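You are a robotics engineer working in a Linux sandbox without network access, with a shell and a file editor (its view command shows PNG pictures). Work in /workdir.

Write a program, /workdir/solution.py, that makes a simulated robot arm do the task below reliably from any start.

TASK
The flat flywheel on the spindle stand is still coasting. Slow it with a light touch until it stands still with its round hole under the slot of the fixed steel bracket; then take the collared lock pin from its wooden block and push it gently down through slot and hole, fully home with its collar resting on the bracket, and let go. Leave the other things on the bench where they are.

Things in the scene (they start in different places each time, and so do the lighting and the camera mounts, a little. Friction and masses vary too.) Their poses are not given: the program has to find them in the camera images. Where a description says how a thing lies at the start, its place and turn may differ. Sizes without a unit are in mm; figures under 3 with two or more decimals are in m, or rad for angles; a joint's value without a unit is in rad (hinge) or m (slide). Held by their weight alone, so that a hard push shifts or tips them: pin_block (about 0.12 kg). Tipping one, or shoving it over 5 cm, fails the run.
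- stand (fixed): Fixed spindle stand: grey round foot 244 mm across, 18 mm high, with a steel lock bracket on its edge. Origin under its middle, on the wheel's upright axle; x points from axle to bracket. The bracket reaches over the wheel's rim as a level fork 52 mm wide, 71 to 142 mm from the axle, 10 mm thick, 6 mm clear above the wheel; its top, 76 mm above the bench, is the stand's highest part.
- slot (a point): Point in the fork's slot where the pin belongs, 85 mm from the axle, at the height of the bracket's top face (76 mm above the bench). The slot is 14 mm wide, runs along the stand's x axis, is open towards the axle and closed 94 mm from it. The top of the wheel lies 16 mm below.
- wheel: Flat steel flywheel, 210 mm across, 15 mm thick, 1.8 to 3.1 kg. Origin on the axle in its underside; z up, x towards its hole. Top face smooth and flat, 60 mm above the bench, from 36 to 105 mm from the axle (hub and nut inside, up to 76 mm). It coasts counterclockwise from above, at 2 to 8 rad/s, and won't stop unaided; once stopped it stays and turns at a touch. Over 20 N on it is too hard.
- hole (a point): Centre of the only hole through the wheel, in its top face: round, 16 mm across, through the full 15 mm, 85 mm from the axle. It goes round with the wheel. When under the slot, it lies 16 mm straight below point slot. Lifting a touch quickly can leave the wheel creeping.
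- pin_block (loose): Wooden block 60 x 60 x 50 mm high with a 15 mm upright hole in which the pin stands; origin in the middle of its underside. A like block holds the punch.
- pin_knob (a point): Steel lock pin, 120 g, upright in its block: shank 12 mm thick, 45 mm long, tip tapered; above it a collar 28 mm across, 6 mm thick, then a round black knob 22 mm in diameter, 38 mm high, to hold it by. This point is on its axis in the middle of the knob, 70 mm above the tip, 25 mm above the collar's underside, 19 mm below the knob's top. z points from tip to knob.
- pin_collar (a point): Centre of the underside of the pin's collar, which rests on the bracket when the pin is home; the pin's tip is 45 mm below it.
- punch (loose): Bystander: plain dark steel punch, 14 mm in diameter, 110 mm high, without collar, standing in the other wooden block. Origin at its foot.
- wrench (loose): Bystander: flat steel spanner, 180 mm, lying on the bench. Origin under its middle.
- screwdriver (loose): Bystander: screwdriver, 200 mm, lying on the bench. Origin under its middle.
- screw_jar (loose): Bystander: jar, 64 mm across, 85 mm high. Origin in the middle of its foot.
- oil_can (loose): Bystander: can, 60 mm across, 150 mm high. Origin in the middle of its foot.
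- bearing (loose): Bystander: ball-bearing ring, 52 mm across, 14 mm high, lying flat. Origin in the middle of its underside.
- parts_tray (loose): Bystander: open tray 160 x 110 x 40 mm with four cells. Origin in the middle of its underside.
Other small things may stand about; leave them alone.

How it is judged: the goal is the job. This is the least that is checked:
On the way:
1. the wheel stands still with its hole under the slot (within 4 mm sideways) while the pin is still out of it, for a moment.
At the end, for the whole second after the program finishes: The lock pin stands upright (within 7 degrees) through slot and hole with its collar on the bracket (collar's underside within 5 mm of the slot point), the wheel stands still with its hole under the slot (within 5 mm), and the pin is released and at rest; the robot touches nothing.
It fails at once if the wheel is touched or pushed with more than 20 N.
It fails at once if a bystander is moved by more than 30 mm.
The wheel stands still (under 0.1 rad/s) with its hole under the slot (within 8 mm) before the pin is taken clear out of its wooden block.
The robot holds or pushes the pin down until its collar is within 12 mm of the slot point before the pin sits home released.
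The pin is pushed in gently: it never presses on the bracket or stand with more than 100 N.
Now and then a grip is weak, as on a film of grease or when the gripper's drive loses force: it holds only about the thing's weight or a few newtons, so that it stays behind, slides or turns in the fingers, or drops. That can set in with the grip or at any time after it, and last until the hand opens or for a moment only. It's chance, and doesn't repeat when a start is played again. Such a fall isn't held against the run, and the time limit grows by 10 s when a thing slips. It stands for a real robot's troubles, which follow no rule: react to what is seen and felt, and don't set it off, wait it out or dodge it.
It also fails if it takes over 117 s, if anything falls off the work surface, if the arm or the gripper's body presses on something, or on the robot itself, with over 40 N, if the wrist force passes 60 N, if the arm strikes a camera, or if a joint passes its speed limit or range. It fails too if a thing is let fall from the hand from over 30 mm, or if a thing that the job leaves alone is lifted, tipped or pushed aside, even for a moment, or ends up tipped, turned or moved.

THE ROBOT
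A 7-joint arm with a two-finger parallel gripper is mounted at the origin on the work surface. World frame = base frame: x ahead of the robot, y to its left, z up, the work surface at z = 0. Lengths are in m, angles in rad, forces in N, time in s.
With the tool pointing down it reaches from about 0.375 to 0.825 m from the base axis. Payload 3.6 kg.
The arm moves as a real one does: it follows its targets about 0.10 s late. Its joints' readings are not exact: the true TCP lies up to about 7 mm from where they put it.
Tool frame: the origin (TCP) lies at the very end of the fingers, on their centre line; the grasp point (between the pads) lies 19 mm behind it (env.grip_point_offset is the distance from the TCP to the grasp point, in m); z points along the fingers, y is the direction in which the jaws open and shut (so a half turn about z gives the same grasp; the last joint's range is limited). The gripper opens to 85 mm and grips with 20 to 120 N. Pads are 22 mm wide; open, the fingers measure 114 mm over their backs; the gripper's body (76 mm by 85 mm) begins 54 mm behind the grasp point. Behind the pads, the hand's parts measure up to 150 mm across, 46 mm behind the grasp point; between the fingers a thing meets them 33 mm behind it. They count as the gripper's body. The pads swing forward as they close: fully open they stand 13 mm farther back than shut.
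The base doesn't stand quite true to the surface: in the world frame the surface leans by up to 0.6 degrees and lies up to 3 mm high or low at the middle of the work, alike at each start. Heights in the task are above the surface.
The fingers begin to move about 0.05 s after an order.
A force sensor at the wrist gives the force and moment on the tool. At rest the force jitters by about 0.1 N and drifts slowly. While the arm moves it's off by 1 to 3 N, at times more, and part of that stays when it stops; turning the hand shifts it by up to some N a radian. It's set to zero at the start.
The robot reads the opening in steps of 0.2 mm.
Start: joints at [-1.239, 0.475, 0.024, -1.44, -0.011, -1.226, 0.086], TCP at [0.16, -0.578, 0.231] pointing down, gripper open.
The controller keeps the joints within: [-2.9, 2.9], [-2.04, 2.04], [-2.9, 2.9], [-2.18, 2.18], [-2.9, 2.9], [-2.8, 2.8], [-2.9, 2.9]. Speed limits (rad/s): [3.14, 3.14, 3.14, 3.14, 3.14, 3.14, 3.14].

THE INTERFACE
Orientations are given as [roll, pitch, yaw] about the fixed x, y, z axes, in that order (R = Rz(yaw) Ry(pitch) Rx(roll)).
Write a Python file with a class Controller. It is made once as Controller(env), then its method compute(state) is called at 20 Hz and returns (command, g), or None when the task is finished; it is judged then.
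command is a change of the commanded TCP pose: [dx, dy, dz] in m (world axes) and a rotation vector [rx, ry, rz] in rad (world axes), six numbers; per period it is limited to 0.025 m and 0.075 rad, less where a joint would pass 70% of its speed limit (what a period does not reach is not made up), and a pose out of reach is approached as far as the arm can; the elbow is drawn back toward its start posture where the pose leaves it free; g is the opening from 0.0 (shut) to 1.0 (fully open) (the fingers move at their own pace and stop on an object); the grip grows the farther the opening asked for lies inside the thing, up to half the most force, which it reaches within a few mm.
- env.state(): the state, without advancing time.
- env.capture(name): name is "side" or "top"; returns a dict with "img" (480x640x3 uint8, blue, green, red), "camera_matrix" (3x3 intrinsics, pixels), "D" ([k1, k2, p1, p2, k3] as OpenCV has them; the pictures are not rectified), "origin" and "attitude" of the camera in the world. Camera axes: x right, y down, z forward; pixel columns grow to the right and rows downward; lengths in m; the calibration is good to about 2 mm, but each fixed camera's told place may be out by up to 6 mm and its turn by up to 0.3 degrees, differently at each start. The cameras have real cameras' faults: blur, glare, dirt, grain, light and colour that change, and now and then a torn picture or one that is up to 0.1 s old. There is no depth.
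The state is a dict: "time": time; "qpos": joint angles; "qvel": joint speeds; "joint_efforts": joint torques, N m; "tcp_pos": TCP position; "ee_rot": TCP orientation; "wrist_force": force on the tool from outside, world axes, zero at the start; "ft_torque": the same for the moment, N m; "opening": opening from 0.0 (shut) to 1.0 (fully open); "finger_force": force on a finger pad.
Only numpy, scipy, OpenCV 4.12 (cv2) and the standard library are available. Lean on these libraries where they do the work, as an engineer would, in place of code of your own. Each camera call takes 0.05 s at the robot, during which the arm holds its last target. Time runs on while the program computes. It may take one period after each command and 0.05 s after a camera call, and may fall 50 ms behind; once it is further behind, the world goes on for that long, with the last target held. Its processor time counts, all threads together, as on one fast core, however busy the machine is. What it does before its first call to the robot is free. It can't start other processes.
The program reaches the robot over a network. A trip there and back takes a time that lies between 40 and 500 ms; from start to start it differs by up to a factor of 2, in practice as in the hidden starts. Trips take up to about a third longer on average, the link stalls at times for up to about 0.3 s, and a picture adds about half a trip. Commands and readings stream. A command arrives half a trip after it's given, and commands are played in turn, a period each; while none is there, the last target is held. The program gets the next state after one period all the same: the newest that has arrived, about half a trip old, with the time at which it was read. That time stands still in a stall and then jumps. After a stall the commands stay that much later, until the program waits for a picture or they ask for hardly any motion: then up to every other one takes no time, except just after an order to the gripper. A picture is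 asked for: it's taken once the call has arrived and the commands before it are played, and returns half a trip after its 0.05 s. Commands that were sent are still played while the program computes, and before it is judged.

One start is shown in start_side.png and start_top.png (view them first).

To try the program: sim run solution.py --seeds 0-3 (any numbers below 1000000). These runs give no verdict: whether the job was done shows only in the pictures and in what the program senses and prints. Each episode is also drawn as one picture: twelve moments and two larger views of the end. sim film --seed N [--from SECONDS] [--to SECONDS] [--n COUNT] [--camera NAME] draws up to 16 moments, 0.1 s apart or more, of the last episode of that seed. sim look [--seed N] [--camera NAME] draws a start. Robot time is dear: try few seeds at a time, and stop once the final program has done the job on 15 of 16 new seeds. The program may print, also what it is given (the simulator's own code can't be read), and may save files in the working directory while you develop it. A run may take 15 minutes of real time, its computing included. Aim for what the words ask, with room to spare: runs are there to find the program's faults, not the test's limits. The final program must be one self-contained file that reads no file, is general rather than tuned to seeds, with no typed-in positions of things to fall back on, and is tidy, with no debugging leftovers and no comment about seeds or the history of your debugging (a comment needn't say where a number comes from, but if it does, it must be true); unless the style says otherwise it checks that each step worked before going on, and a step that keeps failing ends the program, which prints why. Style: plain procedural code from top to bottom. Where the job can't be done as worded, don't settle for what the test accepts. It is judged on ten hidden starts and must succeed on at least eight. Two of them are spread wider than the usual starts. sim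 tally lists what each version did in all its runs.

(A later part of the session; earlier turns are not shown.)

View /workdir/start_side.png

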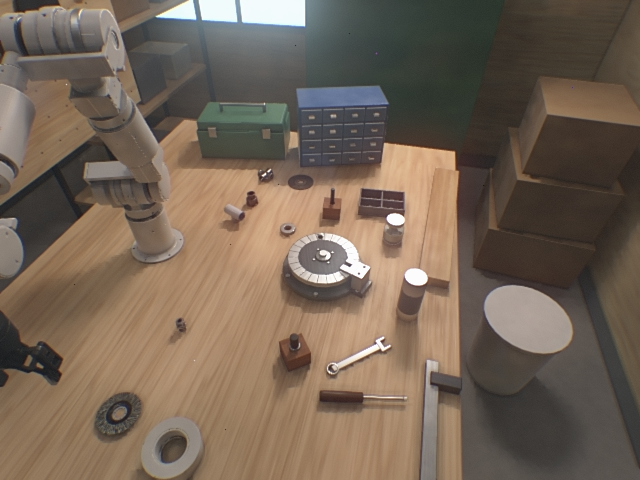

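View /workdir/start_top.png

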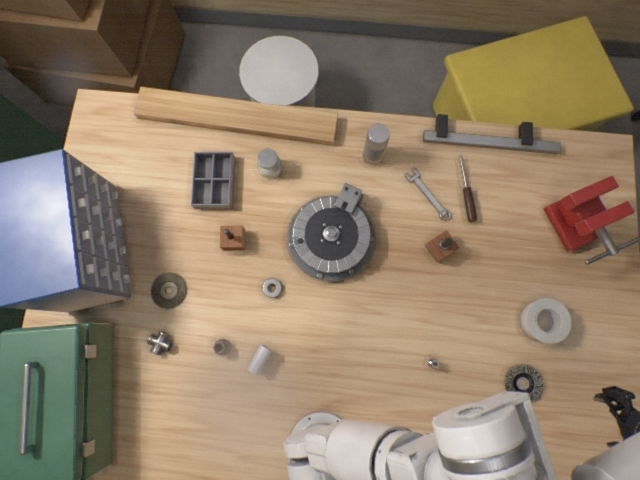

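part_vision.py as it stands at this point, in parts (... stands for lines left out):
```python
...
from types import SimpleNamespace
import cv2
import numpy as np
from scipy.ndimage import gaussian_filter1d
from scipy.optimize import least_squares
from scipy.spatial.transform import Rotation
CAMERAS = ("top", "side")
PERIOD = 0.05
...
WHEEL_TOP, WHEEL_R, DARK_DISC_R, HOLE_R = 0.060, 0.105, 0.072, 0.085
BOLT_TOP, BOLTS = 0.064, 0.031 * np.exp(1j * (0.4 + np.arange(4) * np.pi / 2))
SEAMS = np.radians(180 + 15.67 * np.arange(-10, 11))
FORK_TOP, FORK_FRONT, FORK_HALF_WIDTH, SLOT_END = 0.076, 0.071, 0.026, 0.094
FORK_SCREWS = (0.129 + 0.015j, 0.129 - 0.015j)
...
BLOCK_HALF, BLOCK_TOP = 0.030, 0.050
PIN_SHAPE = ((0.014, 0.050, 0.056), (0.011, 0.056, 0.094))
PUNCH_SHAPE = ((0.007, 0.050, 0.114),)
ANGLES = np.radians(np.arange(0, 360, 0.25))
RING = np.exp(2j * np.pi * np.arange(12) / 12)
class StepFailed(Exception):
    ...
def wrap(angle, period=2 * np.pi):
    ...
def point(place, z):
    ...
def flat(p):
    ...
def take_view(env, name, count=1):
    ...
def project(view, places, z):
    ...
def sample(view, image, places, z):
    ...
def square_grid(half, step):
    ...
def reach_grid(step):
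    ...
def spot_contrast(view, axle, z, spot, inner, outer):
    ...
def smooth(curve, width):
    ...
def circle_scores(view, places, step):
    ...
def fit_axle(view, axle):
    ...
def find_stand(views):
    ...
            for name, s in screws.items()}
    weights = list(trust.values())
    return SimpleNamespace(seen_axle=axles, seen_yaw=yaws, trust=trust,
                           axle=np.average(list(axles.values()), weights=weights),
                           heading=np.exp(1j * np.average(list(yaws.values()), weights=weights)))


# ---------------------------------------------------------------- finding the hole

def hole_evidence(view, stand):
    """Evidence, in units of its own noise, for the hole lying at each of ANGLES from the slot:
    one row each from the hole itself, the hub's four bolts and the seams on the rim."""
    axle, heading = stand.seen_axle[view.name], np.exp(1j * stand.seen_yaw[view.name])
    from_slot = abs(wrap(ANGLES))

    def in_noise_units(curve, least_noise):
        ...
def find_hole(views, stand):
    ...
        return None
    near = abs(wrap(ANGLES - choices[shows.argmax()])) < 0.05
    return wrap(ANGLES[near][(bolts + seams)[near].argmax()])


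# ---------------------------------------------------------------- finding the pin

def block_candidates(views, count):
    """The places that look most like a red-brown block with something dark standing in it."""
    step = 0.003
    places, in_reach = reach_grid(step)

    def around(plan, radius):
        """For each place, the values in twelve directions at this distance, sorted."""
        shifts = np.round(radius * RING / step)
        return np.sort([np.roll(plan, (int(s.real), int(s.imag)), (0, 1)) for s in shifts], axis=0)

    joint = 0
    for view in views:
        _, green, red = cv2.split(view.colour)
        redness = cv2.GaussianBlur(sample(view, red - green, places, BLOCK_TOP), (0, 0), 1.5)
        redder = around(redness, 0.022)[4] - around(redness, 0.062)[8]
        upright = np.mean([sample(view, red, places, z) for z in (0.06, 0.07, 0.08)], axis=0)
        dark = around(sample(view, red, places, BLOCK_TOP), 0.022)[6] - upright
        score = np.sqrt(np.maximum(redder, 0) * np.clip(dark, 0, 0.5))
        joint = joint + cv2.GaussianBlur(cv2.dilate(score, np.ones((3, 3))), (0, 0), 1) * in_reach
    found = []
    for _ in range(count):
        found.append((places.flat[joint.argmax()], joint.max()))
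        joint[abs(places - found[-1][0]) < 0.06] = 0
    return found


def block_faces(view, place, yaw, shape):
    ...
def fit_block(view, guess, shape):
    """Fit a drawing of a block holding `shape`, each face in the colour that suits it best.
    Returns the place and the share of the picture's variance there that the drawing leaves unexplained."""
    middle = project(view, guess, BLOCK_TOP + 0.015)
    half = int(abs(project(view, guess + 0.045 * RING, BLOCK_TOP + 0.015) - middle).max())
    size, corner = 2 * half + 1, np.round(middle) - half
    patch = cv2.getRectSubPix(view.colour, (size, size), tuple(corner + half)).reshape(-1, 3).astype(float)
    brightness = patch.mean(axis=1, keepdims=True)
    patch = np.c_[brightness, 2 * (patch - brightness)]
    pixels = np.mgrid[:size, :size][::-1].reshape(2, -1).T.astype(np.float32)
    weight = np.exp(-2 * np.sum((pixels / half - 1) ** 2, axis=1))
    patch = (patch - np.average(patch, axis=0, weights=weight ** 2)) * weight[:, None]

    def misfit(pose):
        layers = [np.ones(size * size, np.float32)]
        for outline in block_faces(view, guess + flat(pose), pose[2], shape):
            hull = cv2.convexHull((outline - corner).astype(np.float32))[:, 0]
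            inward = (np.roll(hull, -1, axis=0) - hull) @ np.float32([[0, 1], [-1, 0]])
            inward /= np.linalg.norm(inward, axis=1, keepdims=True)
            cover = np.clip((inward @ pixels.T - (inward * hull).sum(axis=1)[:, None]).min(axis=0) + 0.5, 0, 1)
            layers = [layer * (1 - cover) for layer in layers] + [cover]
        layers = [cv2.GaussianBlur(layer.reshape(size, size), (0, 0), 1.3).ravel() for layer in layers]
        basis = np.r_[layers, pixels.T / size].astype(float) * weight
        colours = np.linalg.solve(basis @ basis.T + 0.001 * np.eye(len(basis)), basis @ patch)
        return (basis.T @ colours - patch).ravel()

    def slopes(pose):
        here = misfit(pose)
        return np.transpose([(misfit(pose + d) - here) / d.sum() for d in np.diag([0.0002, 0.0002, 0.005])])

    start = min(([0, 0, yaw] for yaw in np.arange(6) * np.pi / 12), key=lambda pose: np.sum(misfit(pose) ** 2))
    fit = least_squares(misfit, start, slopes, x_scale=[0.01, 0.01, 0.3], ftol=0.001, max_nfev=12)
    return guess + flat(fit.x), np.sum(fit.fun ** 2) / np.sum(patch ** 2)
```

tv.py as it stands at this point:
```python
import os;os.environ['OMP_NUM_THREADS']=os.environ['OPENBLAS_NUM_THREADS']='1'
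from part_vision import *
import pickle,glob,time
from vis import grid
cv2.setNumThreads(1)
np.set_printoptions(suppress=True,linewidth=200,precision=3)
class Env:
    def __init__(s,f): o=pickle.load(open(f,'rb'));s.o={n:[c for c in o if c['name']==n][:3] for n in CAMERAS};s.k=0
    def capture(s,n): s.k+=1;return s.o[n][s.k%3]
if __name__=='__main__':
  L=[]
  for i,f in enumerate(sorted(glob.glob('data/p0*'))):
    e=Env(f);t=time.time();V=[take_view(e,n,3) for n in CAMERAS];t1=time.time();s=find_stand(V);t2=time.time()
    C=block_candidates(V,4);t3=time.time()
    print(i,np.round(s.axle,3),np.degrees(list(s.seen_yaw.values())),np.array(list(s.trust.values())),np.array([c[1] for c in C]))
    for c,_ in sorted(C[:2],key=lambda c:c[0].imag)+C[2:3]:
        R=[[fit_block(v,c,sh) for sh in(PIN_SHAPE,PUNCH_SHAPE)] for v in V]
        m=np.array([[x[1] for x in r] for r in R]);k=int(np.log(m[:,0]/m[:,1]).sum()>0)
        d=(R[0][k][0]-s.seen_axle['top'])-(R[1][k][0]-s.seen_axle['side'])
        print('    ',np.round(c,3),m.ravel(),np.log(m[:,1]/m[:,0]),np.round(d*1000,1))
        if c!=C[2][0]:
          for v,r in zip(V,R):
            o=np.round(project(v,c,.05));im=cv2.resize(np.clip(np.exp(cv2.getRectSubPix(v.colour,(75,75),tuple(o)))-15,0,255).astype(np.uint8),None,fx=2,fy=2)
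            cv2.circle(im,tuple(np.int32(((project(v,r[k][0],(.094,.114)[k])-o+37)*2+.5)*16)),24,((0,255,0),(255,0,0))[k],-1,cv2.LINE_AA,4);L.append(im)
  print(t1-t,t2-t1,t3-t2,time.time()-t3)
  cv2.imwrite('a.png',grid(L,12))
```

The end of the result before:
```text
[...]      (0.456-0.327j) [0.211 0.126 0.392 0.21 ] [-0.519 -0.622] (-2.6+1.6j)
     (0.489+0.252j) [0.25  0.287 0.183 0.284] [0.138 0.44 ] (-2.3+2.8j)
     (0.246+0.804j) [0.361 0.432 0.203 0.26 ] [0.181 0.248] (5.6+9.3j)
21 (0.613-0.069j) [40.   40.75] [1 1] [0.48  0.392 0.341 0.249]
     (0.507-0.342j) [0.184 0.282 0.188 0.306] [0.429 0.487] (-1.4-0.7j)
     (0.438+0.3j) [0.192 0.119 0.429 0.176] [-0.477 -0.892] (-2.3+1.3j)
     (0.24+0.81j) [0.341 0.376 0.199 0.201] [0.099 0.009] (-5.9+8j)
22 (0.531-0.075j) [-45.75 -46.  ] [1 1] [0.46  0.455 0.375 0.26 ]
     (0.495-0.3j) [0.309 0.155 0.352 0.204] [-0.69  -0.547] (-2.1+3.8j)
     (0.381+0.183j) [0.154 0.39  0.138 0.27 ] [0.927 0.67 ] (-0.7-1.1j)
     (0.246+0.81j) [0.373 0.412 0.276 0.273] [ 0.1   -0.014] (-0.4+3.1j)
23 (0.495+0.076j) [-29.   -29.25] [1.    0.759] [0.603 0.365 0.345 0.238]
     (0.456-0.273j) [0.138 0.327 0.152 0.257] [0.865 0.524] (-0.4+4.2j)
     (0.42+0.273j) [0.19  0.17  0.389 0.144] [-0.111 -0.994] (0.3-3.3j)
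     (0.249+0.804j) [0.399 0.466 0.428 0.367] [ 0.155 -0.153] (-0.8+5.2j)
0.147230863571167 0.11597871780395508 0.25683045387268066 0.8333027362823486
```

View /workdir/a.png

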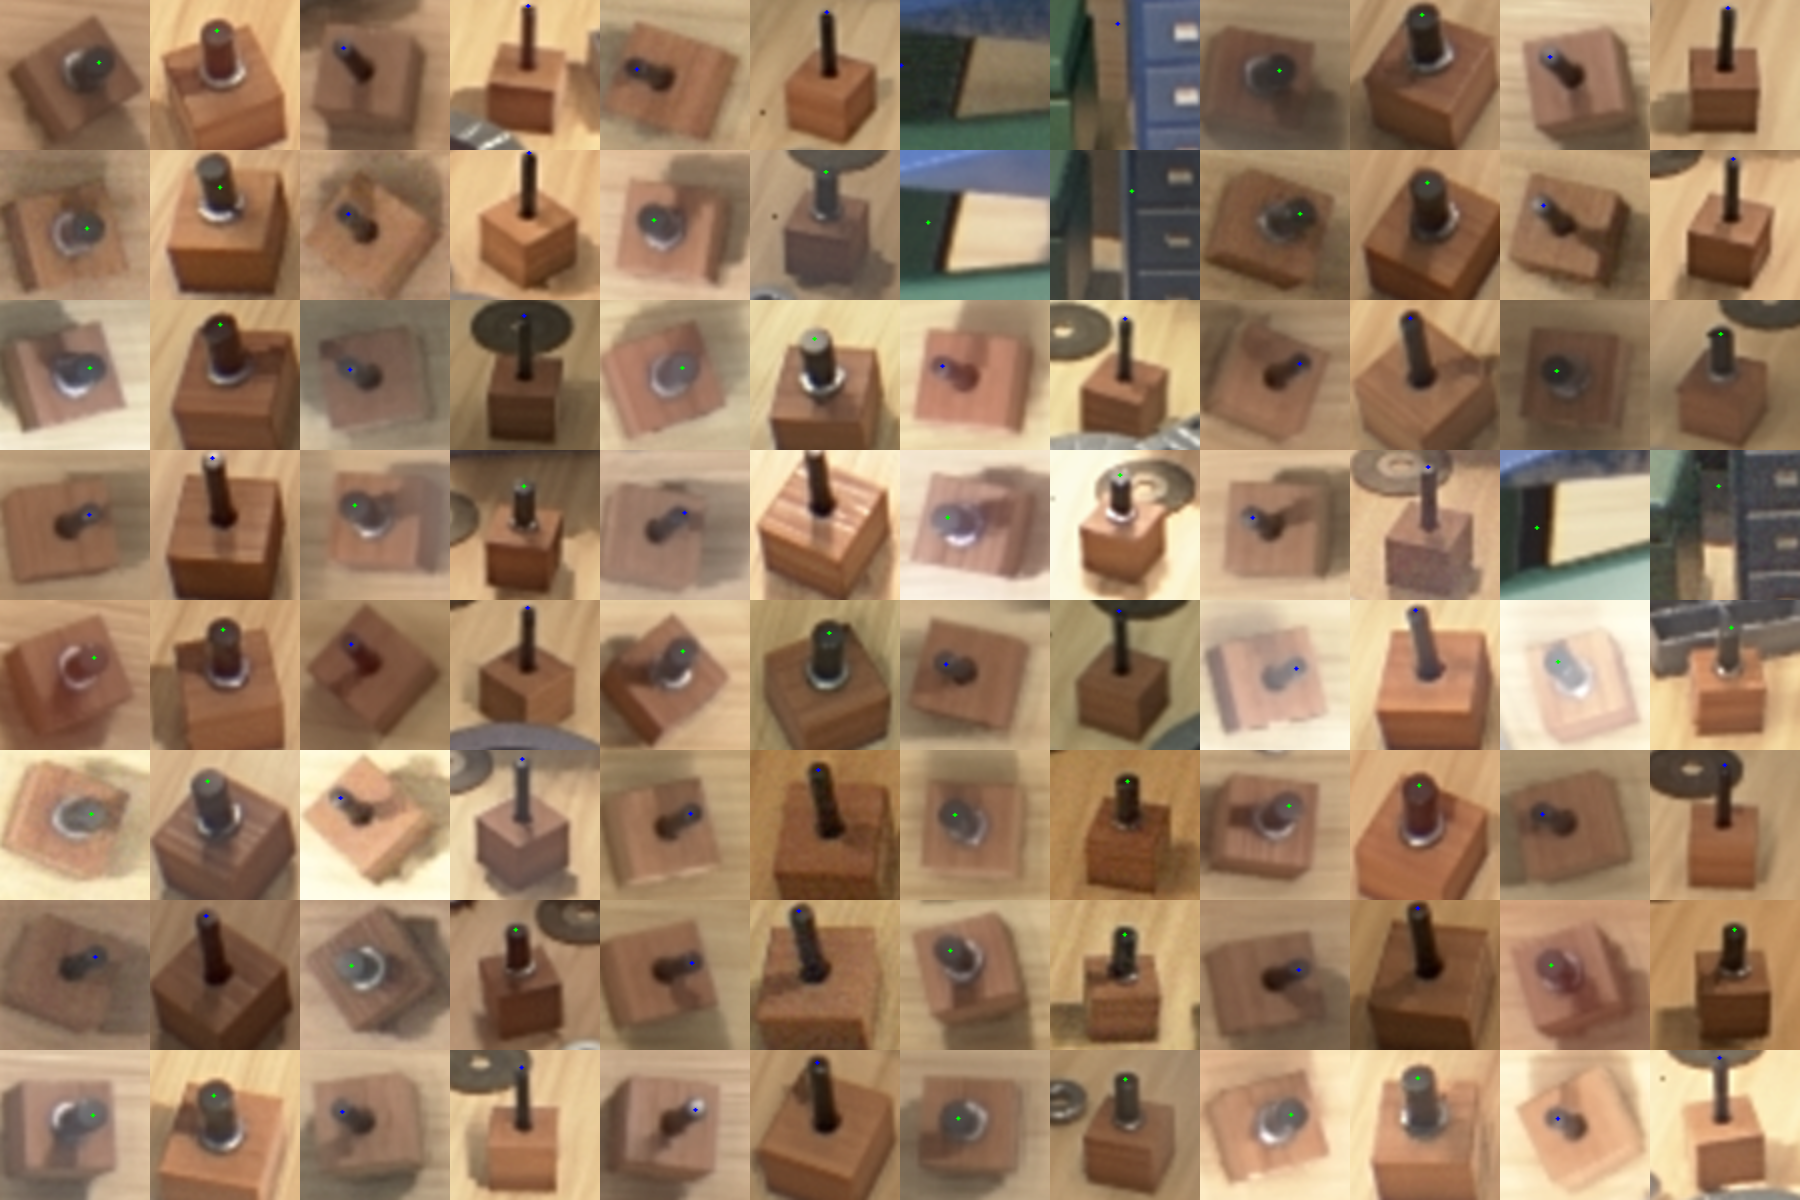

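```bash
cd /workdir; python3 - <<'E'
s=open('part_vision.py').read()
s=s.replace("def block_candidates(views, count):","def block_candidates(views, stand, count):")
a=s.index("        _, green, red = cv2.split");b=s.index("        score = np.sqrt(np.maximum(red")
s=s[:a]+'''        seen = places + camera_error(view, stand)
        _, green, red = cv2.split(view.colour)
        redness = cv2.GaussianBlur(sample(view, red - green, seen, BLOCK_TOP), (0, 0), 1.5)
        bench = np.median(redness[abs(places - stand.axle) < 0.3])
        redder = around(redness, 0.022)[4] - np.maximum(around(redness, 0.062)[8], bench - 0.03)
        upright = np.mean([sample(view, red, seen, z) for z in (0.06, 0.07, 0.08)], axis=0)
        dark = around(sample(view, red, seen, BLOCK_TOP), 0.022)[6] - upright
'''+s[b:]
s=s.replace('''# ---------------------------------------------------------------- finding the hole
''','''def camera_error(view, stand):
    """How far from their places this camera sees things."""
    return stand.seen_axle[view.name] - stand.axle if stand.trust[view.name] > 0.3 else 0


# ---------------------------------------------------------------- finding the hole
''')
s=s.replace('''    start = min(([0, 0, yaw] for yaw in np.arange(6) * np.pi / 12), key=lambda pose: np.sum(misfit(pose) ** 2))
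''','''    def best(poses):
        return min(poses, key=lambda pose: np.sum(misfit(pose) ** 2))

    yaws = np.arange(6) * np.pi / 12
    start = best(point(0, yaws))
    start = best(point(square_grid(0.004, 0.004).ravel(), start[2]))
    start = best(point(flat(start), yaws))
''')
open('part_vision.py','w').write(s)
E
sed -i 's/block_candidates(V,4)/block_candidates(V,s,4)/; s/fit_block(v,c,sh)/fit_block(v,c+camera_error(v,s),sh)/' tv.py; python3 tv.py
```

```bash
cd /workdir; cat > part_motion.py <<'E'


# ---------------------------------------------------------------- moving and feeling

def hand_down(jaws):
    """The tool pointing down with its jaws opening along the direction at angle `jaws`."""
    return Rotation.from_euler("xyz", [np.pi, 0, jaws + np.pi / 2])


def tick(robot, shift=(0, 0, 0), turn=(0, 0, 0)):
    """One control period."""
    robot.target = robot.target + shift
    robot.attitude = Rotation.from_rotvec(turn) * robot.attitude
    yield np.r_[shift, turn].astype(float), robot.grip


def pause(robot, seconds):
    for _ in range(round(seconds / PERIOD)):
        yield from tick(robot)


def eased(seconds):
    """Shares of a motion that starts and ends smoothly, one for each period."""
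    count = max(int(np.ceil(seconds / PERIOD)), 2)
    return (1 - np.cos(np.pi * np.arange(1, count + 1) / count)) / 2


def move(robot, goal, attitude=None, speed=0.25):
    """Move the tool in a straight line at this mean speed, or slower when the way is short."""
    way = goal - robot.target
    turn = np.zeros(3) if attitude is None else (attitude * robot.attitude.inv()).as_rotvec()
    length, angle = np.linalg.norm(way), np.linalg.norm(turn)
    seconds = max(length / speed, 2.2 * np.sqrt(length), angle / 0.9, 0.8 * np.sqrt(angle))
    for share in np.diff(eased(seconds), prepend=0):
        yield from tick(robot, share * way, share * turn)
E
cat part_vision.py part_motion.py > probe2.py; cat >> probe2.py <<'E'
import pickle
def job(r):
    V=[take_view(r.env,n,1) for n in CAMERAS]; s=find_stand(V); yaw=np.angle(s.heading); print(s.axle,yaw)
    r.grip=0.
    spot=s.axle-.058*s.heading
    r.tag='go'
    yield from move(r,point(spot,.2),hand_down(np.pi+yaw))
    yield from move(r,point(spot,.073)); yield from pause(r,1)
    f0=r.state['wrist_force'].copy(); r.tag='down'
    while r.state['wrist_force'][2]-f0[2]<2 and r.target[2]>.045: yield from tick(r,(0,0,-.0001))
    r.tag='hold'; yield from pause(r,3)
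    for n in CAMERAS: cv2.imwrite('data/t_%s.png'%n,r.env.capture(n)['img'])
    r.tag='up'
    for i in range(30): yield from tick(r,(0,0,.00005))
    yield from move(r,r.target+[0,0,.006]);r.tag='arc'
    for a in eased(2): yield from tick(r,point(s.axle+.058*s.heading*np.exp(1j*(np.pi-a*1.9)),r.target[2])-r.target)
    yield from move(r,point(s.axle+(.085+.052j)*s.heading,r.target[2])); yield from pause(r,.7)
    f0=r.state['wrist_force'].copy(); r.tag='side'; d=point(-1j*s.heading,0)
    for i in range(150):
        if -(r.state['wrist_force']-f0)@d>3: break
        yield from tick(r,d*.00025)
    r.tag='hold2';yield from pause(r,.8)
    print((flat(r.state['tcp_pos'])-s.axle)/s.heading)
    r.tag='back'
    for i in range(25): yield from tick(r,-d*.00025)
    pickle.dump(r.log,open('data/log.pkl','wb'))
class Controller:
    def __init__(s,env):
        st=env.state()
        s.r=SimpleNamespace(env=env,state=st,target=np.array(st['tcp_pos']),attitude=Rotation.from_euler('xyz',st['ee_rot']),grip=1.,log=[],tag='')
        s.g=job(s.r)
    def compute(s,st):
        s.r.state=st; s.r.log.append((s.r.tag,s.r.target.copy(),st)); return next(s.g,None)
E
sim run probe2.py --seeds 1; python3 - <<'E'
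import pickle,numpy as np,cv2
np.set_printoptions(suppress=True,linewidth=200,precision=2)
for i,(t,g,s) in enumerate(pickle.load(open('/workdir/data/log.pkl','rb'))):
    if i%(2 if t in('hold','up','hold2','back') else 6)==0: print(t,round(s['time'],2),g*1000,(s['tcp_pos']-g)*1000,s['wrist_force'],s['ft_torque'],round(s['opening'],3),round(s['finger_force']))
cv2.imwrite('/workdir/a.png',np.hstack([cv2.imread('/workdir/data/t_%s.png'%n) for n in('top','side')]))
E
```

View /workdir/a.png

```text
0 (0.471+0.128j) [-5.5 -5.5] [1 1] [0.409 0.351 0.199 0.196]
     (0.507-0.24j) [0.183 0.303 0.174 0.369] [0.504 0.755] (-1.4-0.1j)
     (0.531+0.309j) [0.343 0.15  0.425 0.164] [-0.828 -0.954] (-2.7+0.1j)
     (0.24+0.222j) [0.714 0.721 0.335 0.536] [0.01  0.471] (-1.6+1j)
1 (0.427+0.091j) [-9.75 -9.25] [1 1] [0.606 0.385 0.221 0.181]
     (0.375-0.213j) [0.213 0.384 0.109 0.261] [0.59  0.869] (-1.7-0.6j)
     (0.363+0.339j) [0.339 0.157 0.409 0.163] [-0.771 -0.918] (-2.8+0.6j)
     (0.201-0.735j) [0.503 0.578 0.663 0.776] [0.138 0.157] (4+0.8j)
2 (0.453+0.008j) [28.25 29.25] [1 1] [0.518 0.44  0.201 0.193]
     (0.429-0.267j) [0.147 0.251 0.169 0.332] [0.536 0.675] (-1.3+2.3j)
     (0.507+0.333j) [0.243 0.114 0.448 0.169] [-0.753 -0.973] (-1.1-2.9j)
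     (0.822+0.039j) [0.327 0.346 0.415 0.323] [ 0.057 -0.248] (9.4-9.5j)
3 (0.486+0.05j) [-9.25 -9.  ] [1.    0.971] [0.461 0.408 0.155 0.134]
     (0.372-0.252j) [0.164 0.359 0.225 0.396] [0.784 0.565] (1.9-0.8j)
     (0.498+0.267j) [0.418 0.266 0.407 0.161] [-0.453 -0.928] (-3.5-0.8j)
     (0.246+0.243j) [0.368 0.369 0.523 0.648] [0.003 0.215] (8.5-9.6j)
4 (0.578-0.044j) [-34. -34.] [1 1] [0.377 0.31  0.258 0.142]
     (0.471-0.294j) [0.296 0.153 0.189 0.105] [-0.661 -0.585] (-2.3+5.7j)
     (0.402+0.279j) [0.214 0.336 0.126 0.218] [0.45  0.549] (1.8-3.5j)
     (0.615-0.615j) [0.54  0.384 0.549 0.56 ] [-0.341  0.02 ] (5.7-15.1j)
5 (0.584-0.061j) [-44.   -43.75] [1 1] [0.476 0.464 0.155 0.14 ]
     (0.507-0.327j) [0.149 0.323 0.15  0.343] [0.775 0.827] (-1.4+0.1j)
     (0.48+0.297j) [0.442 0.24  0.415 0.154] [-0.61  -0.992] (-2.6+0.6j)
     (0.747+0.246j) [0.54  0.592 0.298 0.227] [ 0.093 -0.272] (2.4-18j)
6 (0.437-0.026j) [4.5 5. ] [1 1] [0.527 0.511 0.279 0.122]
     (0.36-0.318j) [0.183 0.284 0.233 0.37 ] [0.438 0.461] (-0.8-4.4j)
     (0.405+0.306j) [0.165 0.143 0.438 0.359] [-0.142 -0.198] (-3.6+3.7j)
     (0.027-0.471j) [0.461 0.511 0.521 0.547] [0.103 0.047] (0.1-18.9j)
7 (0.476+0.136j) [55.75 55.75] [1 1] [0.64  0.529 0.316 0.184]
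     (0.393-0.216j) [0.102 0.318 0.158 0.438] [1.134 1.021] (1.2+0.1j)
     (0.453+0.333j) [0.196 0.166 0.49  0.233] [-0.166 -0.744] (-1.7-0.3j)
     (0.231+0.264j) [0.37  0.386 0.273 0.528] [0.041 0.661] (-10.1+12.4j)
8 (0.518+0.057j) [41.75 42.  ] [1 1] [0.458 0.406 0.317 0.165]
     (0.462-0.306j) [0.236 0.174 0.378 0.188] [-0.304 -0.695] (-2.7+3j)
     (0.378+0.264j) [0.121 0.294 0.136 0.252] [0.89  0.619] (-1+1.8j)
     (0.201-0.723j) [0.451 0.546 0.426 0.467] [0.191 0.091] (-0.2+2.9j)
9 (0.531+0.065j) [-52.5 -53. ] [1 1] [0.509 0.413 0.321 0.18 ]
     (0.453-0.282j) [0.244 0.17  0.334 0.172] [-0.36  -0.665] (-3.9+3.2j)
     (0.468+0.393j) [0.252 0.402 0.166 0.336] [0.469 0.706] (2.4+2.3j)
     (0.237+0.246j) [0.241 0.349 0.412 0.564] [0.37  0.314] (-6.9+12.8j)
10 (0.54+0.112j) [-13.5  -13.25] [1.    0.645] [0.468 0.443 0.4   0.256]
     (0.483-0.276j) [0.381 0.378 0.368 0.191] [-0.008 -0.653] (2.4-1.4j)
     (0.372+0.339j) [0.247 0.384 0.2   0.318] [0.443 0.466] (5.9-3.6j)
     (0.228+0.261j) [0.376 0.453 0.348 0.567] [0.188 0.489] (-8.3+9.5j)
11 (0.53-0.008j) [-9.  -9.5] [1 1] [0.386 0.217 0.161 0.148]
     (0.225+0.267j) [0.439 0.469 0.19  0.485] [0.067 0.938] (-15.1+28.6j)
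     (0.426+0.303j) [0.24  0.213 0.421 0.171] [-0.116 -0.903] (-0.7+0.9j)
     (0.393-0.3j) [0.22  0.265 0.353 0.376] [0.184 0.064] (2.4-0.8j)
12 (0.527+0.088j) [-21.5  -20.75] [1 1] [0.544 0.452 0.312 0.252]
     (0.513-0.246j) [0.198 0.415 0.221 0.382] [0.739 0.549] (-2.9+0.1j)
     (0.489+0.27j) [0.23  0.135 0.353 0.152] [-0.533 -0.841] (-0.5-0.2j)
     (0.186-0.717j) [0.478 0.578 0.875 0.81 ] [ 0.19  -0.077] (10.3+5.8j)
13 (0.553+0.149j) [-12.5 -11.5] [1 1] [0.577 0.494 0.257 0.164]
     (0.633-0.219j) [0.169 0.296 0.161 0.375] [0.56  0.845] (-3.4-0.4j)
     (0.396+0.267j) [0.141 0.16  0.345 0.144] [ 0.126 -0.874] (-1.7+0.3j)
     (0.192-0.72j) [0.512 0.595 0.697 0.588] [ 0.151 -0.17 ] (2.1-5.3j)
14 (0.61+0.048j) [-52.5  -52.75] [1 1] [0.5   0.426 0.188 0.148]
     (0.417-0.267j) [0.133 0.124 0.343 0.156] [-0.072 -0.79 ] (-0.9+4.6j)
     (0.591+0.321j) [0.093 0.251 0.209 0.281] [0.997 0.298] (-0.6-3.8j)
     (0.534+0.519j) [0.169 0.177 0.235 0.283] [0.046 0.189] (5.8+4.9j)
15 (0.499+0.001j) [34.   34.75] [1 1] [0.519 0.475 0.232 0.205]
     (0.39-0.279j) [0.144 0.378 0.137 0.258] [0.963 0.637] (-1.4-0.6j)
     (0.471+0.321j) [0.36  0.221 0.334 0.099] [-0.488 -1.214] (0.8-0.1j)
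     (0.231+0.267j) [0.412 0.46  0.194 0.49 ] [0.11  0.926] (-12.2+23.6j)
16 (0.519-0.074j) [-63.75 -63.75] [1 1] [0.49  0.473 0.175 0.135]
     (0.471-0.321j) [0.207 0.155 0.428 0.241] [-0.288 -0.575] (-2.8+6.4j)
     (0.489+0.255j) [0.105 0.269 0.194 0.283] [0.938 0.378] (1.9-1.8j)
     (0.627-0.603j) [0.351 0.453 0.471 0.469] [ 0.256 -0.003] (7.6-8.6j)
17 (0.602+0.039j) [-46. -46.] [1 1] [0.564 0.53  0.291 0.194]
     (0.534-0.291j) [0.215 0.41  0.178 0.369] [0.645 0.732] (1-2.2j)
     (0.435+0.309j) [0.135 0.134 0.476 0.265] [-0.008 -0.587] (-3-0.3j)
     (0.024-0.465j) [0.596 0.673 0.493 0.582] [0.121 0.166] (10.2-7.6j)
18 (0.508+0.074j) [-8.75 -8.5 ] [1 1] [0.391 0.388 0.205 0.174]
     (0.456-0.291j) [0.172 0.134 0.364 0.151] [-0.255 -0.883] (-4.9+4.6j)
     (0.345+0.288j) [0.17  0.445 0.154 0.271] [0.962 0.564] (0.2-2j)
     (0.246+0.231j) [0.594 0.597 0.312 0.54 ] [0.004 0.549] (-4.5-3.9j)
19 (0.622+0.033j) [-45.75 -45.75] [1 1] [0.537 0.493 0.179 0.173]
     (0.429-0.333j) [0.203 0.147 0.392 0.224] [-0.321 -0.559] (-3.9+0.9j)
     (0.552+0.312j) [0.174 0.371 0.178 0.238] [0.757 0.291] (-1.2+4.7j)
     (0.825+0.102j) [0.27  0.343 0.505 0.265] [ 0.24  -0.644] (7.8+15.1j)
20 (0.614-0.05j) [17.5 18. ] [1 1] [0.422 0.404 0.219 0.165]
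     (0.456-0.324j) [0.213 0.129 0.399 0.207] [-0.502 -0.657] (-2.6+1.6j)
     (0.489+0.252j) [0.304 0.298 0.185 0.292] [-0.019  0.455] (-5.4-2j)
     (0.225+0.279j) [0.221 0.216 0.332 0.634] [-0.023  0.648] (2.2-9.5j)
21 (0.613-0.069j) [40.   40.75] [1 1] [0.489 0.426 0.223 0.184]
     (0.507-0.342j) [0.208 0.307 0.213 0.35 ] [0.388 0.497] (-1.3-1.3j)
     (0.438+0.294j) [0.188 0.117 0.421 0.17 ] [-0.475 -0.906] (-2.4+1.1j)
     (0.6-0.627j) [0.41  0.479 0.402 0.44 ] [0.156 0.09 ] (3.1-8.8j)
22 (0.531-0.075j) [-45.75 -46.  ] [1 1] [0.459 0.454 0.147 0.096]
     (0.495-0.3j) [0.31  0.151 0.352 0.204] [-0.716 -0.547] (-2.1+3.8j)
     (0.381+0.183j) [0.154 0.388 0.138 0.27 ] [0.924 0.669] (-0.8-0.8j)
     (0.645-0.387j) [0.144 0.153 0.621 0.629] [0.063 0.013] (4.4-11j)
23 (0.495+0.076j) [-29.   -29.25] [1.    0.759] [0.601 0.352 0.209 0.2  ]
     (0.456-0.273j) [0.132 0.316 0.154 0.247] [0.873 0.472] 3.8j
     (0.417+0.276j) [0.181 0.161 0.421 0.157] [-0.118 -0.988] (0.1-3.1j)
     (0.228+0.276j) [0.237 0.273 0.42  0.491] [0.144 0.157] (3.9-7.1j)
0.17551684379577637 0.1509876251220703 0.3390686511993408 1.1760132312774658
```

```text
seed 1: ran (31.32 s, 0.09 s of it while the program computed)
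  peaks (forces smoothed over 0.04 s; joint_speed as a share of its limit): {'wrist_N': 10.67, 'joint_speed': 0.24}
  printed:
    (0.4760695437478043+0.13569197512837186j) 0.9730210579868386
    (0.08562923832508595+0.03350512057877471j)
seed 1 drawn, picture: /workdir/pics/film_25_1.png
1 run
 0.0 [ 159.98 -578.62  228.83] [0. 0. 0.] [0. 0. 0.] [ 0.   -0.01  0.  ] 1.001 0
go 0.98 [ 167.4  -561.18  228.07] [ -7.41 -17.49   0.81] [-0.11  0.1  -0.06] [-0.  0. -0.] 0.934 0
go 1.28 [ 188.88 -510.69  225.89] [-21.01 -50.18   3.88] [ 0.07 -0.01  0.27] [-0.03  0.01  0.  ] 0.423 0
go 1.58 [ 222.17 -432.42  222.5 ] [-32.43 -77.42   5.97] [-0.22  0.51 -0.68] [-0.02  0.    0.01] 0.0 0
go 1.88 [ 263.79 -334.57  218.27] [-40.81 -96.88   7.18] [-0.36  0.71  1.1 ] [0. 0. 0.] 0.0 0
go 2.18 [ 309.38 -227.4   213.63] [ -43.74 -105.71    7.76] [ 1.11  1.06 -0.32] [-0.  0. -0.] 0.0 0
go 2.48 [ 354.16 -122.11  209.08] [ -42.61 -103.82    7.89] [ 1.12  0.64 -0.48] [-0.01  0.    0.02] 0.0 0
go 2.78 [393.45 -29.74 205.08] [-36.53 -88.73   7.49] [0.85 1.21 0.97] [ 0.02 -0.01  0.01] 0.0 0
go 3.08 [423.14  40.06 202.06] [-31.65 -66.35   6.44] [ 0.58  1.01 -0.78] [ 0.03 -0.01  0.02] 0.0 0
go 3.38 [440.11  79.96 200.34] [-18.69 -36.98   5.26] [ 0.81  0.56 -0.3 ] [ 0.02 -0.01  0.02] 0.0 0
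go 3.68 [443.43  87.75 195.17] [-4.6  -4.57  8.64] [ 0.71  1.56 -0.6 ] [ 0.04 -0.    0.02] 0.0 0
go 3.98 [443.43  87.75 136.5 ] [ 1.34  0.53 61.16] [0.64 1.59 1.35] [ 0.01 -0.01  0.01] 0.0 0
go 4.28 [443.43  87.75  77.83] [ 1.99 -1.45 61.08] [ 0.96  1.47 -0.17] [0.01 0.   0.03] 0.0 0
go 4.58 [443.43  87.75  73.  ] [ 1.89 -1.31  8.62] [ 1.09  1.01 -0.25] [ 0.01 -0.01  0.02] 0.0 0
go 4.88 [443.43  87.75  73.  ] [-0.33 -0.52  2.34] [0.91 1.07 0.1 ] [0.   0.   0.03] 0.0 0
go 5.18 [443.43  87.75  73.  ] [-0.55  2.34  2.25] [0.83 1.28 0.41] [-0.   -0.    0.03] 0.0 0
down 5.48 [443.43  87.75  72.8 ] [0.35 0.75 2.59] [0.7  1.41 0.06] [0.   0.   0.03] 0.0 0
down 5.78 [443.43  87.75  72.2 ] [0.5  0.44 3.01] [0.76 1.23 0.05] [-0.01  0.01  0.02] 0.0 0
down 6.08 [443.43  87.75  71.6 ] [0.45 0.46 3.03] [0.73 1.13 0.23] [ 0.01 -0.01  0.02] 0.0 0
down 6.38 [443.43  87.75  71.  ] [0.5  0.48 3.03] [ 0.39  1.32 -0.01] [-0.   -0.    0.02] 0.0 0
down 6.68 [443.43  87.75  70.4 ] [0.49 0.5  3.01] [0.56 1.22 0.  ] [-0.   -0.    0.02] 0.0 0
down 6.98 [443.43  87.75  69.8 ] [0.51 0.52 3.02] [0.76 1.3  0.01] [-0.    0.    0.03] 0.0 0
down 7.28 [443.43  87.75  69.2 ] [0.5  0.51 3.02] [0.87 1.15 0.09] [ 0.   -0.    0.02] 0.0 0
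down 7.58 [443.43  87.75  68.6 ] [0.5  0.5  3.02] [0.56 1.12 0.22] [-0.   -0.01  0.03] 0.0 0
down 7.88 [443.43  87.75  68.  ] [0.51 0.51 3.02] [0.75 1.16 0.23] [ 0.   -0.    0.02] 0.0 0
down 8.18 [443.43  87.75  67.4 ] [0.5  0.52 3.02] [1.04 1.19 0.26] [ 0.   -0.    0.02] 0.0 0
down 8.48 [443.43  87.75  66.8 ] [0.51 0.51 3.03] [0.83 1.2  0.14] [ 0.01 -0.01  0.02] 0.0 0
down 8.78 [443.43  87.75  66.2 ] [0.5  0.49 3.02] [0.67 1.27 0.17] [0.   0.   0.02] 0.0 0
down 9.08 [443.43  87.75  65.6 ] [0.51 0.5  3.03] [0.71 1.19 0.18] [0.01 0.   0.02] 0.0 0
down 9.38 [443.43  87.75  65.  ] [0.51 0.49 3.03] [0.5  1.18 0.23] [ 0.01 -0.    0.02] 0.0 0
down 9.68 [443.43  87.75  64.4 ] [0.51 0.5  3.03] [0.77 1.26 0.22] [-0.   -0.01  0.01] 0.0 0
down 9.98 [443.43  87.75  63.8 ] [0.5  0.5  3.03] [0.68 1.38 0.19] [ 0.01 -0.01  0.01] 0.0 0
down 10.28 [443.43  87.75  63.2 ] [0.51 0.51 3.03] [0.91 1.11 0.12] [-0.01  0.    0.02] 0.0 0
down 10.58 [443.43  87.75  62.6 ] [0.5  0.5  3.03] [0.9  1.2  0.22] [-0.   -0.01  0.02] 0.0 0
down 10.88 [443.43  87.75  62.  ] [0.51 0.5  3.03] [1.09 1.12 0.24] [-0.   -0.    0.02] 0.0 0
down 11.18 [443.43  87.75  61.4 ] [0.51 0.5  3.03] [0.97 1.23 0.12] [ 0.   -0.01  0.03] 0.0 0
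down 11.48 [443.43  87.75  60.8 ] [0.51 0.5  3.03] [0.97 1.08 0.19] [ 0.   -0.01  0.02] 0.0 0
down 11.78 [443.43  87.75  60.2 ] [0.49 0.49 3.02] [ 0.95  1.06 -0.1 ] [0.   0.   0.03] 0.0 0
down 12.08 [443.43  87.75  59.6 ] [0.51 0.49 3.03] [ 1.    0.91 -0.02] [-0.   -0.01  0.04] 0.0 0
down 12.38 [443.43  87.75  59.  ] [0.5  0.5  3.03] [0.87 0.98 0.08] [0.   0.   0.02] 0.0 0
down 12.68 [443.43  87.75  58.4 ] [0.49 0.5  3.03] [0.79 1.17 0.4 ] [ 0.   -0.    0.03] 0.0 0
down 12.98 [443.43  87.75  57.8 ] [0.52 0.51 3.04] [0.89 1.13 0.22] [-0.    0.    0.02] 0.0 0
down 13.28 [443.43  87.75  57.2 ] [0.5  0.49 3.02] [0.87 1.33 0.33] [-0.   -0.01  0.02] 0.0 0
down 13.58 [443.43  87.75  56.6 ] [0.53 0.51 3.04] [0.61 1.15 0.32] [-0.01 -0.02  0.03] 0.0 0
down 13.88 [443.43  87.75  56.  ] [0.56 0.51 3.05] [0.89 1.21 0.14] [ 0.01 -0.01  0.02] 0.0 0
down 14.18 [443.43  87.75  55.4 ] [0.63 0.54 3.08] [1.1  1.19 0.35] [ 0.   -0.    0.03] 0.0 0
down 14.48 [443.43  87.75  54.8 ] [0.71 0.56 3.11] [ 0.59  1.43 -0.07] [ 0.   -0.    0.03] 0.0 0
down 14.78 [443.43  87.75  54.2 ] [2.32 0.02 3.26] [1.75 0.41 1.7 ] [-0.15 -0.19  0.02] 0.0 1
hold 14.98 [443.43  87.75  54.  ] [ 2.84 -2.66  3.3 ] [ 2.93 -0.4   3.3 ] [-0.31 -0.39  0.02] -0.0 2
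hold 15.08 [443.43  87.75  54.  ] [ 1.87 -1.83  3.07] [ 1.38 -1.    5.03] [-0.34 -0.07  0.03] 0.0 2
hold 15.18 [443.43  87.75  54.  ] [-0.51  0.09  2.74] [-2.33  0.16  7.55] [-0.13  0.6   0.02] -0.0 4
hold 15.28 [443.43  87.75  54.  ] [-0.68  0.3   2.8 ] [-0.76  0.37  7.63] [-0.13  0.31  0.03] -0.0 4
hold 15.38 [443.43  87.75  54.  ] [-0.54  0.13  2.82] [1.25 0.13 6.9 ] [-0.1  -0.02  0.03] -0.0 3
hold 15.48 [443.43  87.75  54.  ] [-0.72  0.29  2.8 ] [ 0.05 -0.11  7.18] [-0.16  0.17  0.03] -0.0 4
hold 15.58 [443.43  87.75  54.  ] [-0.7   0.28  2.83] [0.17 0.1  6.96] [-0.11  0.12  0.02] -0.0 4
hold 15.68 [443.43  87.75  54.  ] [-0.74  0.32  2.83] [0.43 0.27 6.88] [-0.13  0.08  0.02] -0.0 3
hold 15.78 [443.43  87.75  54.  ] [-0.77  0.34  2.85] [0.21 0.3  6.69] [-0.12  0.09  0.02] -0.0 3
hold 15.88 [443.43  87.75  54.  ] [-0.79  0.34  2.85] [0.42 0.38 6.71] [-0.11  0.06  0.02] -0.0 3
hold 15.98 [443.43  87.75  54.  ] [-0.81  0.34  2.82] [0.53 0.43 7.16] [-0.1   0.05  0.02] -0.0 4
hold 16.08 [443.43  87.75  54.  ] [-0.87  0.36  2.72] [0.67 0.49 7.67] [-0.07  0.02  0.01] -0.0 4
hold 16.18 [443.43  87.75  54.  ] [-0.88  0.35  2.72] [0.78 0.72 7.82] [-0.05 -0.01  0.01] -0.0 4
hold 16.28 [443.43  87.75  54.  ] [-0.9   0.38  2.72] [0.84 0.57 7.72] [-0.04 -0.02  0.  ] -0.0 4
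hold 16.38 [443.43  87.75  54.  ] [-0.92  0.37  2.71] [0.98 0.71 7.88] [-0.03 -0.04  0.01] -0.0 4
hold 16.48 [443.43  87.75  54.  ] [-0.92  0.36  2.7 ] [0.83 0.55 8.09] [-0.03 -0.04 -0.  ] -0.0 4
hold 16.58 [443.43  87.75  54.  ] [-0.93  0.38  2.69] [0.9  0.69 7.97] [-0.02 -0.05  0.01] -0.0 4
hold 16.68 [443.43  87.75  54.  ] [-0.93  0.36  2.68] [0.89 0.73 8.08] [-0.03 -0.04 -0.  ] -0.0 4
hold 16.78 [443.43  87.75  54.  ] [-0.92  0.36  2.68] [0.72 0.69 8.13] [-0.02 -0.05  0.01] -0.0 4
hold 16.88 [443.43  87.75  54.  ] [-0.93  0.37  2.67] [0.89 0.58 8.13] [-0.02 -0.04  0.01] -0.0 4
hold 16.98 [443.43  87.75  54.  ] [-0.93  0.38  2.67] [0.87 0.65 8.32] [-0.02 -0.05 -0.  ] -0.0 4
hold 17.08 [443.43  87.75  54.  ] [-0.94  0.37  2.66] [0.8  0.64 8.41] [-0.02 -0.05  0.  ] -0.0 4
hold 17.18 [443.43  87.75  54.  ] [-0.93  0.37  2.65] [0.7  0.76 8.39] [-0.03 -0.04 -0.  ] -0.0 4
hold 17.28 [443.43  87.75  54.  ] [-0.93  0.36  2.64] [1.02 0.8  8.5 ] [-0.02 -0.05  0.  ] -0.0 4
hold 17.38 [443.43  87.75  54.  ] [-0.93  0.36  2.64] [0.84 0.96 8.41] [-0.03 -0.05  0.  ] -0.0 4
hold 17.48 [443.43  87.75  54.  ] [-0.93  0.35  2.62] [0.82 0.83 8.51] [-0.02 -0.05  0.01] -0.0 4
hold 17.58 [443.43  87.75  54.  ] [-0.94  0.34  2.63] [1.01 0.73 8.57] [-0.02 -0.04  0.  ] -0.0 4
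hold 17.68 [443.43  87.75  54.  ] [-0.93  0.37  2.62] [0.68 0.79 8.52] [-0.03 -0.04  0.01] -0.0 4
hold 17.78 [443.43  87.75  54.  ] [-0.93  0.35  2.63] [0.96 0.89 8.65] [-0.02 -0.04  0.01] -0.0 4
hold 17.88 [443.43  87.75  54.  ] [-0.92  0.35  2.62] [0.89 0.75 8.84] [-0.02 -0.05  0.01] -0.0 4
up 18.68 [443.43  87.75  54.1 ] [-0.94  0.34  2.5 ] [0.78 0.77 8.68] [-0.02 -0.05 -0.  ] -0.0 4
up 18.77 [443.43  87.75  54.2 ] [-0.95  0.34  2.39] [0.81 0.69 8.79] [-0.02 -0.04 -0.  ] -0.0 4
up 18.88 [443.43  87.75  54.3 ] [-0.93  0.34  2.29] [0.71 0.74 8.78] [-0.03 -0.04  0.  ] -0.0 4
up 18.98 [443.43  87.75  54.4 ] [-0.94  0.36  2.2 ] [0.78 0.72 8.88] [-0.03 -0.05  0.  ] -0.0 4
up 19.07 [443.43  87.75  54.5 ] [-0.86  0.34  2.17] [0.76 0.51 8.48] [-0.05 -0.01  0.01] -0.0 4
up 19.18 [443.43  87.75  54.6 ] [-0.83  0.31  2.1 ] [0.65 0.68 8.16] [-0.03 -0.    0.02] -0.0 4
up 19.27 [443.43  87.75  54.7 ] [-0.85  0.32  2.01] [0.85 0.48 7.84] [-0.07 -0.03  0.01] -0.0 4
up 19.38 [443.43  87.75  54.8 ] [-0.87  0.36  1.93] [0.71 0.59 7.8 ] [-0.03 -0.01  0.01] -0.0 4
up 19.48 [443.43  87.75  54.9 ] [-0.87  0.36  1.86] [0.85 0.79 7.55] [-0.04 -0.01  0.02] -0.0 4
up 19.57 [443.43  87.75  55.  ] [-0.86  0.35  1.79] [1.04 0.81 7.33] [-0.02 -0.04  0.  ] -0.0 4
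up 19.68 [443.43  87.75  55.1 ] [-0.88  0.38  1.7 ] [0.79 0.84 7.22] [-0.02 -0.03 -0.  ] -0.0 4
up 19.77 [443.43  87.75  55.2 ] [-0.87  0.37  1.62] [0.94 0.71 6.78] [-0.01 -0.04  0.01] -0.0 3
up 19.88 [443.43  87.75  55.3 ] [-0.86  0.37  1.53] [1.   0.85 6.79] [-0.01 -0.04 -0.  ] -0.0 3
up 19.98 [443.43  87.75  55.4 ] [-0.85  0.36  1.47] [0.85 0.72 6.58] [-0.01 -0.04 -0.  ] -0.0 3
up 20.07 [443.43  87.75  55.5 ] [-0.83  0.37  1.39] [0.84 0.69 6.42] [-0.01 -0.04  0.  ] -0.0 3
up 20.18 [443.43  87.75  58.5 ] [-0.84  0.37 -1.6 ] [0.75 0.91 6.34] [-0.01 -0.04  0.01] -0.0 3
up 20.27 [443.43  87.75  61.5 ] [-0.86  0.39 -4.59] [0.9  0.93 6.23] [-0.02 -0.04  0.01] -0.0 3
arc 20.57 [438.65  91.38  61.5 ] [ 2.47 -3.12 -0.38] [0.7  0.9  0.16] [0.   0.01 0.03] 0.0 0
arc 20.88 [427.6  103.84  61.5 ] [ 13.27 -10.88   2.71] [ 0.46  0.48 -0.27] [0.   0.   0.02] 0.0 0
arc 21.18 [418.92 125.79  61.5 ] [  8.47 -20.94   2.59] [ 0.97  1.08 -0.51] [-0.01 -0.    0.03] 0.0 0
arc 21.48 [420.18 151.19  61.5 ] [ -1.23 -24.63   2.53] [ 0.96  1.24 -0.01] [-0.   -0.01  0.01] 0.0 0
arc 21.77 [429.85 170.73  61.5 ] [ -9.64 -17.46   3.51] [1.18 0.99 0.11] [ 0.01 -0.    0.03] 0.0 0
arc 22.07 [439.14 180.41  61.5 ] [-8.92 -8.19  2.57] [1.2  1.28 0.18] [ 0.02 -0.    0.02] 0.0 0
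arc 22.38 [443.91 185.64  61.5 ] [-4.22 -4.84  2.41] [0.75 0.97 0.19] [ 0.   -0.01  0.02] 0.0 0
arc 22.68 [471.01 221.93  61.5 ] [-25.36 -35.93   2.52] [0.58 0.43 0.3 ] [-0.02  0.04  0.03] 0.0 0
arc 22.98 [480.93 235.22  61.5 ] [ -7.88 -14.21   2.37] [1.28 1.22 0.57] [ 0.02 -0.    0.01] 0.0 0
arc 23.27 [480.93 235.22  61.5 ] [0.43 1.21 2.36] [0.83 1.05 0.12] [-0.   -0.    0.03] 0.0 0
arc 23.57 [480.93 235.22  61.5 ] [0.17 1.36 2.26] [0.92 1.2  0.14] [-0.   -0.01  0.02] 0.0 0
side 23.88 [482.17 234.37  61.5 ] [-0.63  1.45  2.18] [0.91 1.37 0.14] [ 0.01 -0.    0.02] 0.0 0
side 24.18 [483.41 233.53  61.5 ] [-1.03  1.08  2.4 ] [0.71 1.24 0.46] [ 0.   -0.    0.02] 0.0 0
side 24.48 [484.64 232.69  61.5 ] [-0.68  1.35  2.86] [ 0.7   1.15 -0.06] [ 0.   -0.    0.04] 0.0 0
side 24.77 [485.88 231.84  61.5 ] [-0.69  1.34  2.6 ] [1.06 1.32 0.06] [ 0.   -0.01  0.02] 0.0 0
side 25.07 [487.12 231.    61.5 ] [-0.71  1.31  2.45] [0.98 1.24 0.18] [ 0.   -0.    0.02] 0.0 0
side 25.38 [488.36 230.15  61.5 ] [-0.71  1.32  2.45] [ 0.66  1.4  -0.06] [0.01 0.   0.02] 0.0 0
side 25.68 [489.6  229.31  61.5 ] [-0.71  1.31  2.44] [ 0.9   1.25 -0.09] [-0.   -0.01  0.02] 0.0 0
side 25.98 [490.84 228.46  61.5 ] [-0.71  1.31  2.44] [ 0.9   1.46 -0.18] [ 0.   -0.    0.02] 0.0 0
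side 26.27 [492.08 227.62  61.5 ] [-0.71  1.32  2.44] [1.   1.22 0.04] [ 0.   -0.01  0.02] 0.0 0
side 26.57 [493.32 226.78  61.5 ] [-0.71  1.31  2.44] [ 0.75  1.12 -0.1 ] [ 0.   -0.    0.02] 0.0 0
side 26.88 [494.56 225.93  61.5 ] [-0.71  1.31  2.44] [0.6  1.24 0.27] [0.   0.   0.03] 0.0 0
side 27.18 [495.8  225.09  61.5 ] [-0.71  1.3   2.44] [0.81 1.14 0.07] [0.   0.   0.02] 0.0 0
side 27.48 [497.04 224.24  61.5 ] [-0.7   1.31  2.44] [0.71 1.32 0.02] [0.01 0.01 0.02] 0.0 0
side 27.77 [498.28 223.4   61.5 ] [-1.79  1.93  2.43] [-1.19  4.18  0.87] [0.56 0.31 0.03] -0.0 2
hold2 27.88 [498.28 223.4   61.5 ] [-1.73  1.93  2.39] [-4.45  4.94  3.43] [0.67 0.92 0.02] -0.0 3
hold2 27.98 [498.28 223.4   61.5 ] [-1.7   1.91  2.39] [-5.7   5.48  4.69] [0.75 1.14 0.01] -0.0 4
hold2 28.07 [498.28 223.4   61.5 ] [-1.7   1.91  2.38] [-6.24  5.57  5.29] [0.79 1.28 0.  ] -0.0 4
hold2 28.18 [498.28 223.4   61.5 ] [-1.71  1.92  2.39] [-6.2   5.31  5.4 ] [ 0.75  1.28 -0.  ] -0.0 4
hold2 28.27 [498.28 223.4   61.5 ] [-1.71  1.91  2.37] [-6.25  5.25  5.52] [0.73 1.27 0.01] -0.0 4
hold2 28.38 [498.28 223.4   61.5 ] [-1.71  1.93  2.38] [-6.38  5.25  5.67] [0.71 1.29 0.  ] -0.0 4
hold2 28.48 [498.28 223.4   61.5 ] [-1.72  1.93  2.37] [-6.44  5.11  6.01] [ 0.69  1.33 -0.  ] -0.0 4
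hold2 28.57 [498.28 223.4   61.5 ] [-1.72  1.93  2.37] [-6.59  4.99  6.34] [ 0.68  1.34 -0.01] -0.0 4
back 28.68 [497.87 223.68  61.5 ] [-1.29  1.63  2.35] [-6.39  5.07  6.45] [0.68 1.29 0.  ] -0.0 4
back 28.77 [497.46 223.96  61.5 ] [-0.87  1.36  2.35] [-6.65  4.81  6.53] [ 0.66  1.32 -0.01] -0.0 4
back 28.88 [497.04 224.24  61.5 ] [-0.45  1.09  2.36] [-6.66  4.82  6.7 ] [ 0.64  1.32 -0.01] -0.0 4
back 28.98 [496.63 224.52  61.5 ] [-0.05  0.81  2.35] [-6.41  4.83  6.86] [0.65 1.3  0.01] -0.0 4
back 29.07 [496.22 224.81  61.5 ] [0.37 0.55 2.35] [-6.4   4.82  6.76] [0.64 1.28 0.  ] -0.0 4
back 29.18 [495.8  225.09  61.5 ] [0.78 0.26 2.35] [-6.39  4.95  6.7 ] [0.65 1.26 0.  ] -0.0 4
back 29.27 [495.39 225.37  61.5 ] [ 1.18 -0.01  2.34] [-6.13  4.92  6.34] [0.62 1.24 0.01] -0.0 4
back 29.38 [494.98 225.65  61.5 ] [ 1.62 -0.26  2.37] [-5.48  3.83  5.45] [ 0.41  1.12 -0.01] -0.0 3
back 29.48 [494.56 225.93  61.5 ] [ 2.02 -0.5   2.35] [-4.37  2.71  3.45] [ 0.23  0.92 -0.  ] 0.0 2
back 29.57 [494.15 226.21  61.5 ] [ 2.47 -0.71  2.24] [-2.89  1.96  2.78] [ 0.12  0.7  -0.  ] 0.0 2
back 29.68 [493.74 226.49  61.5 ] [ 2.96 -0.73  1.78] [0.63 1.32 0.2 ] [0.02 0.05 0.03] 0.0 0
back 29.77 [493.32 226.78  61.5 ] [ 2.58 -0.76  1.3 ] [0.33 1.26 0.09] [ 0.   -0.01  0.03] 0.0 0
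```

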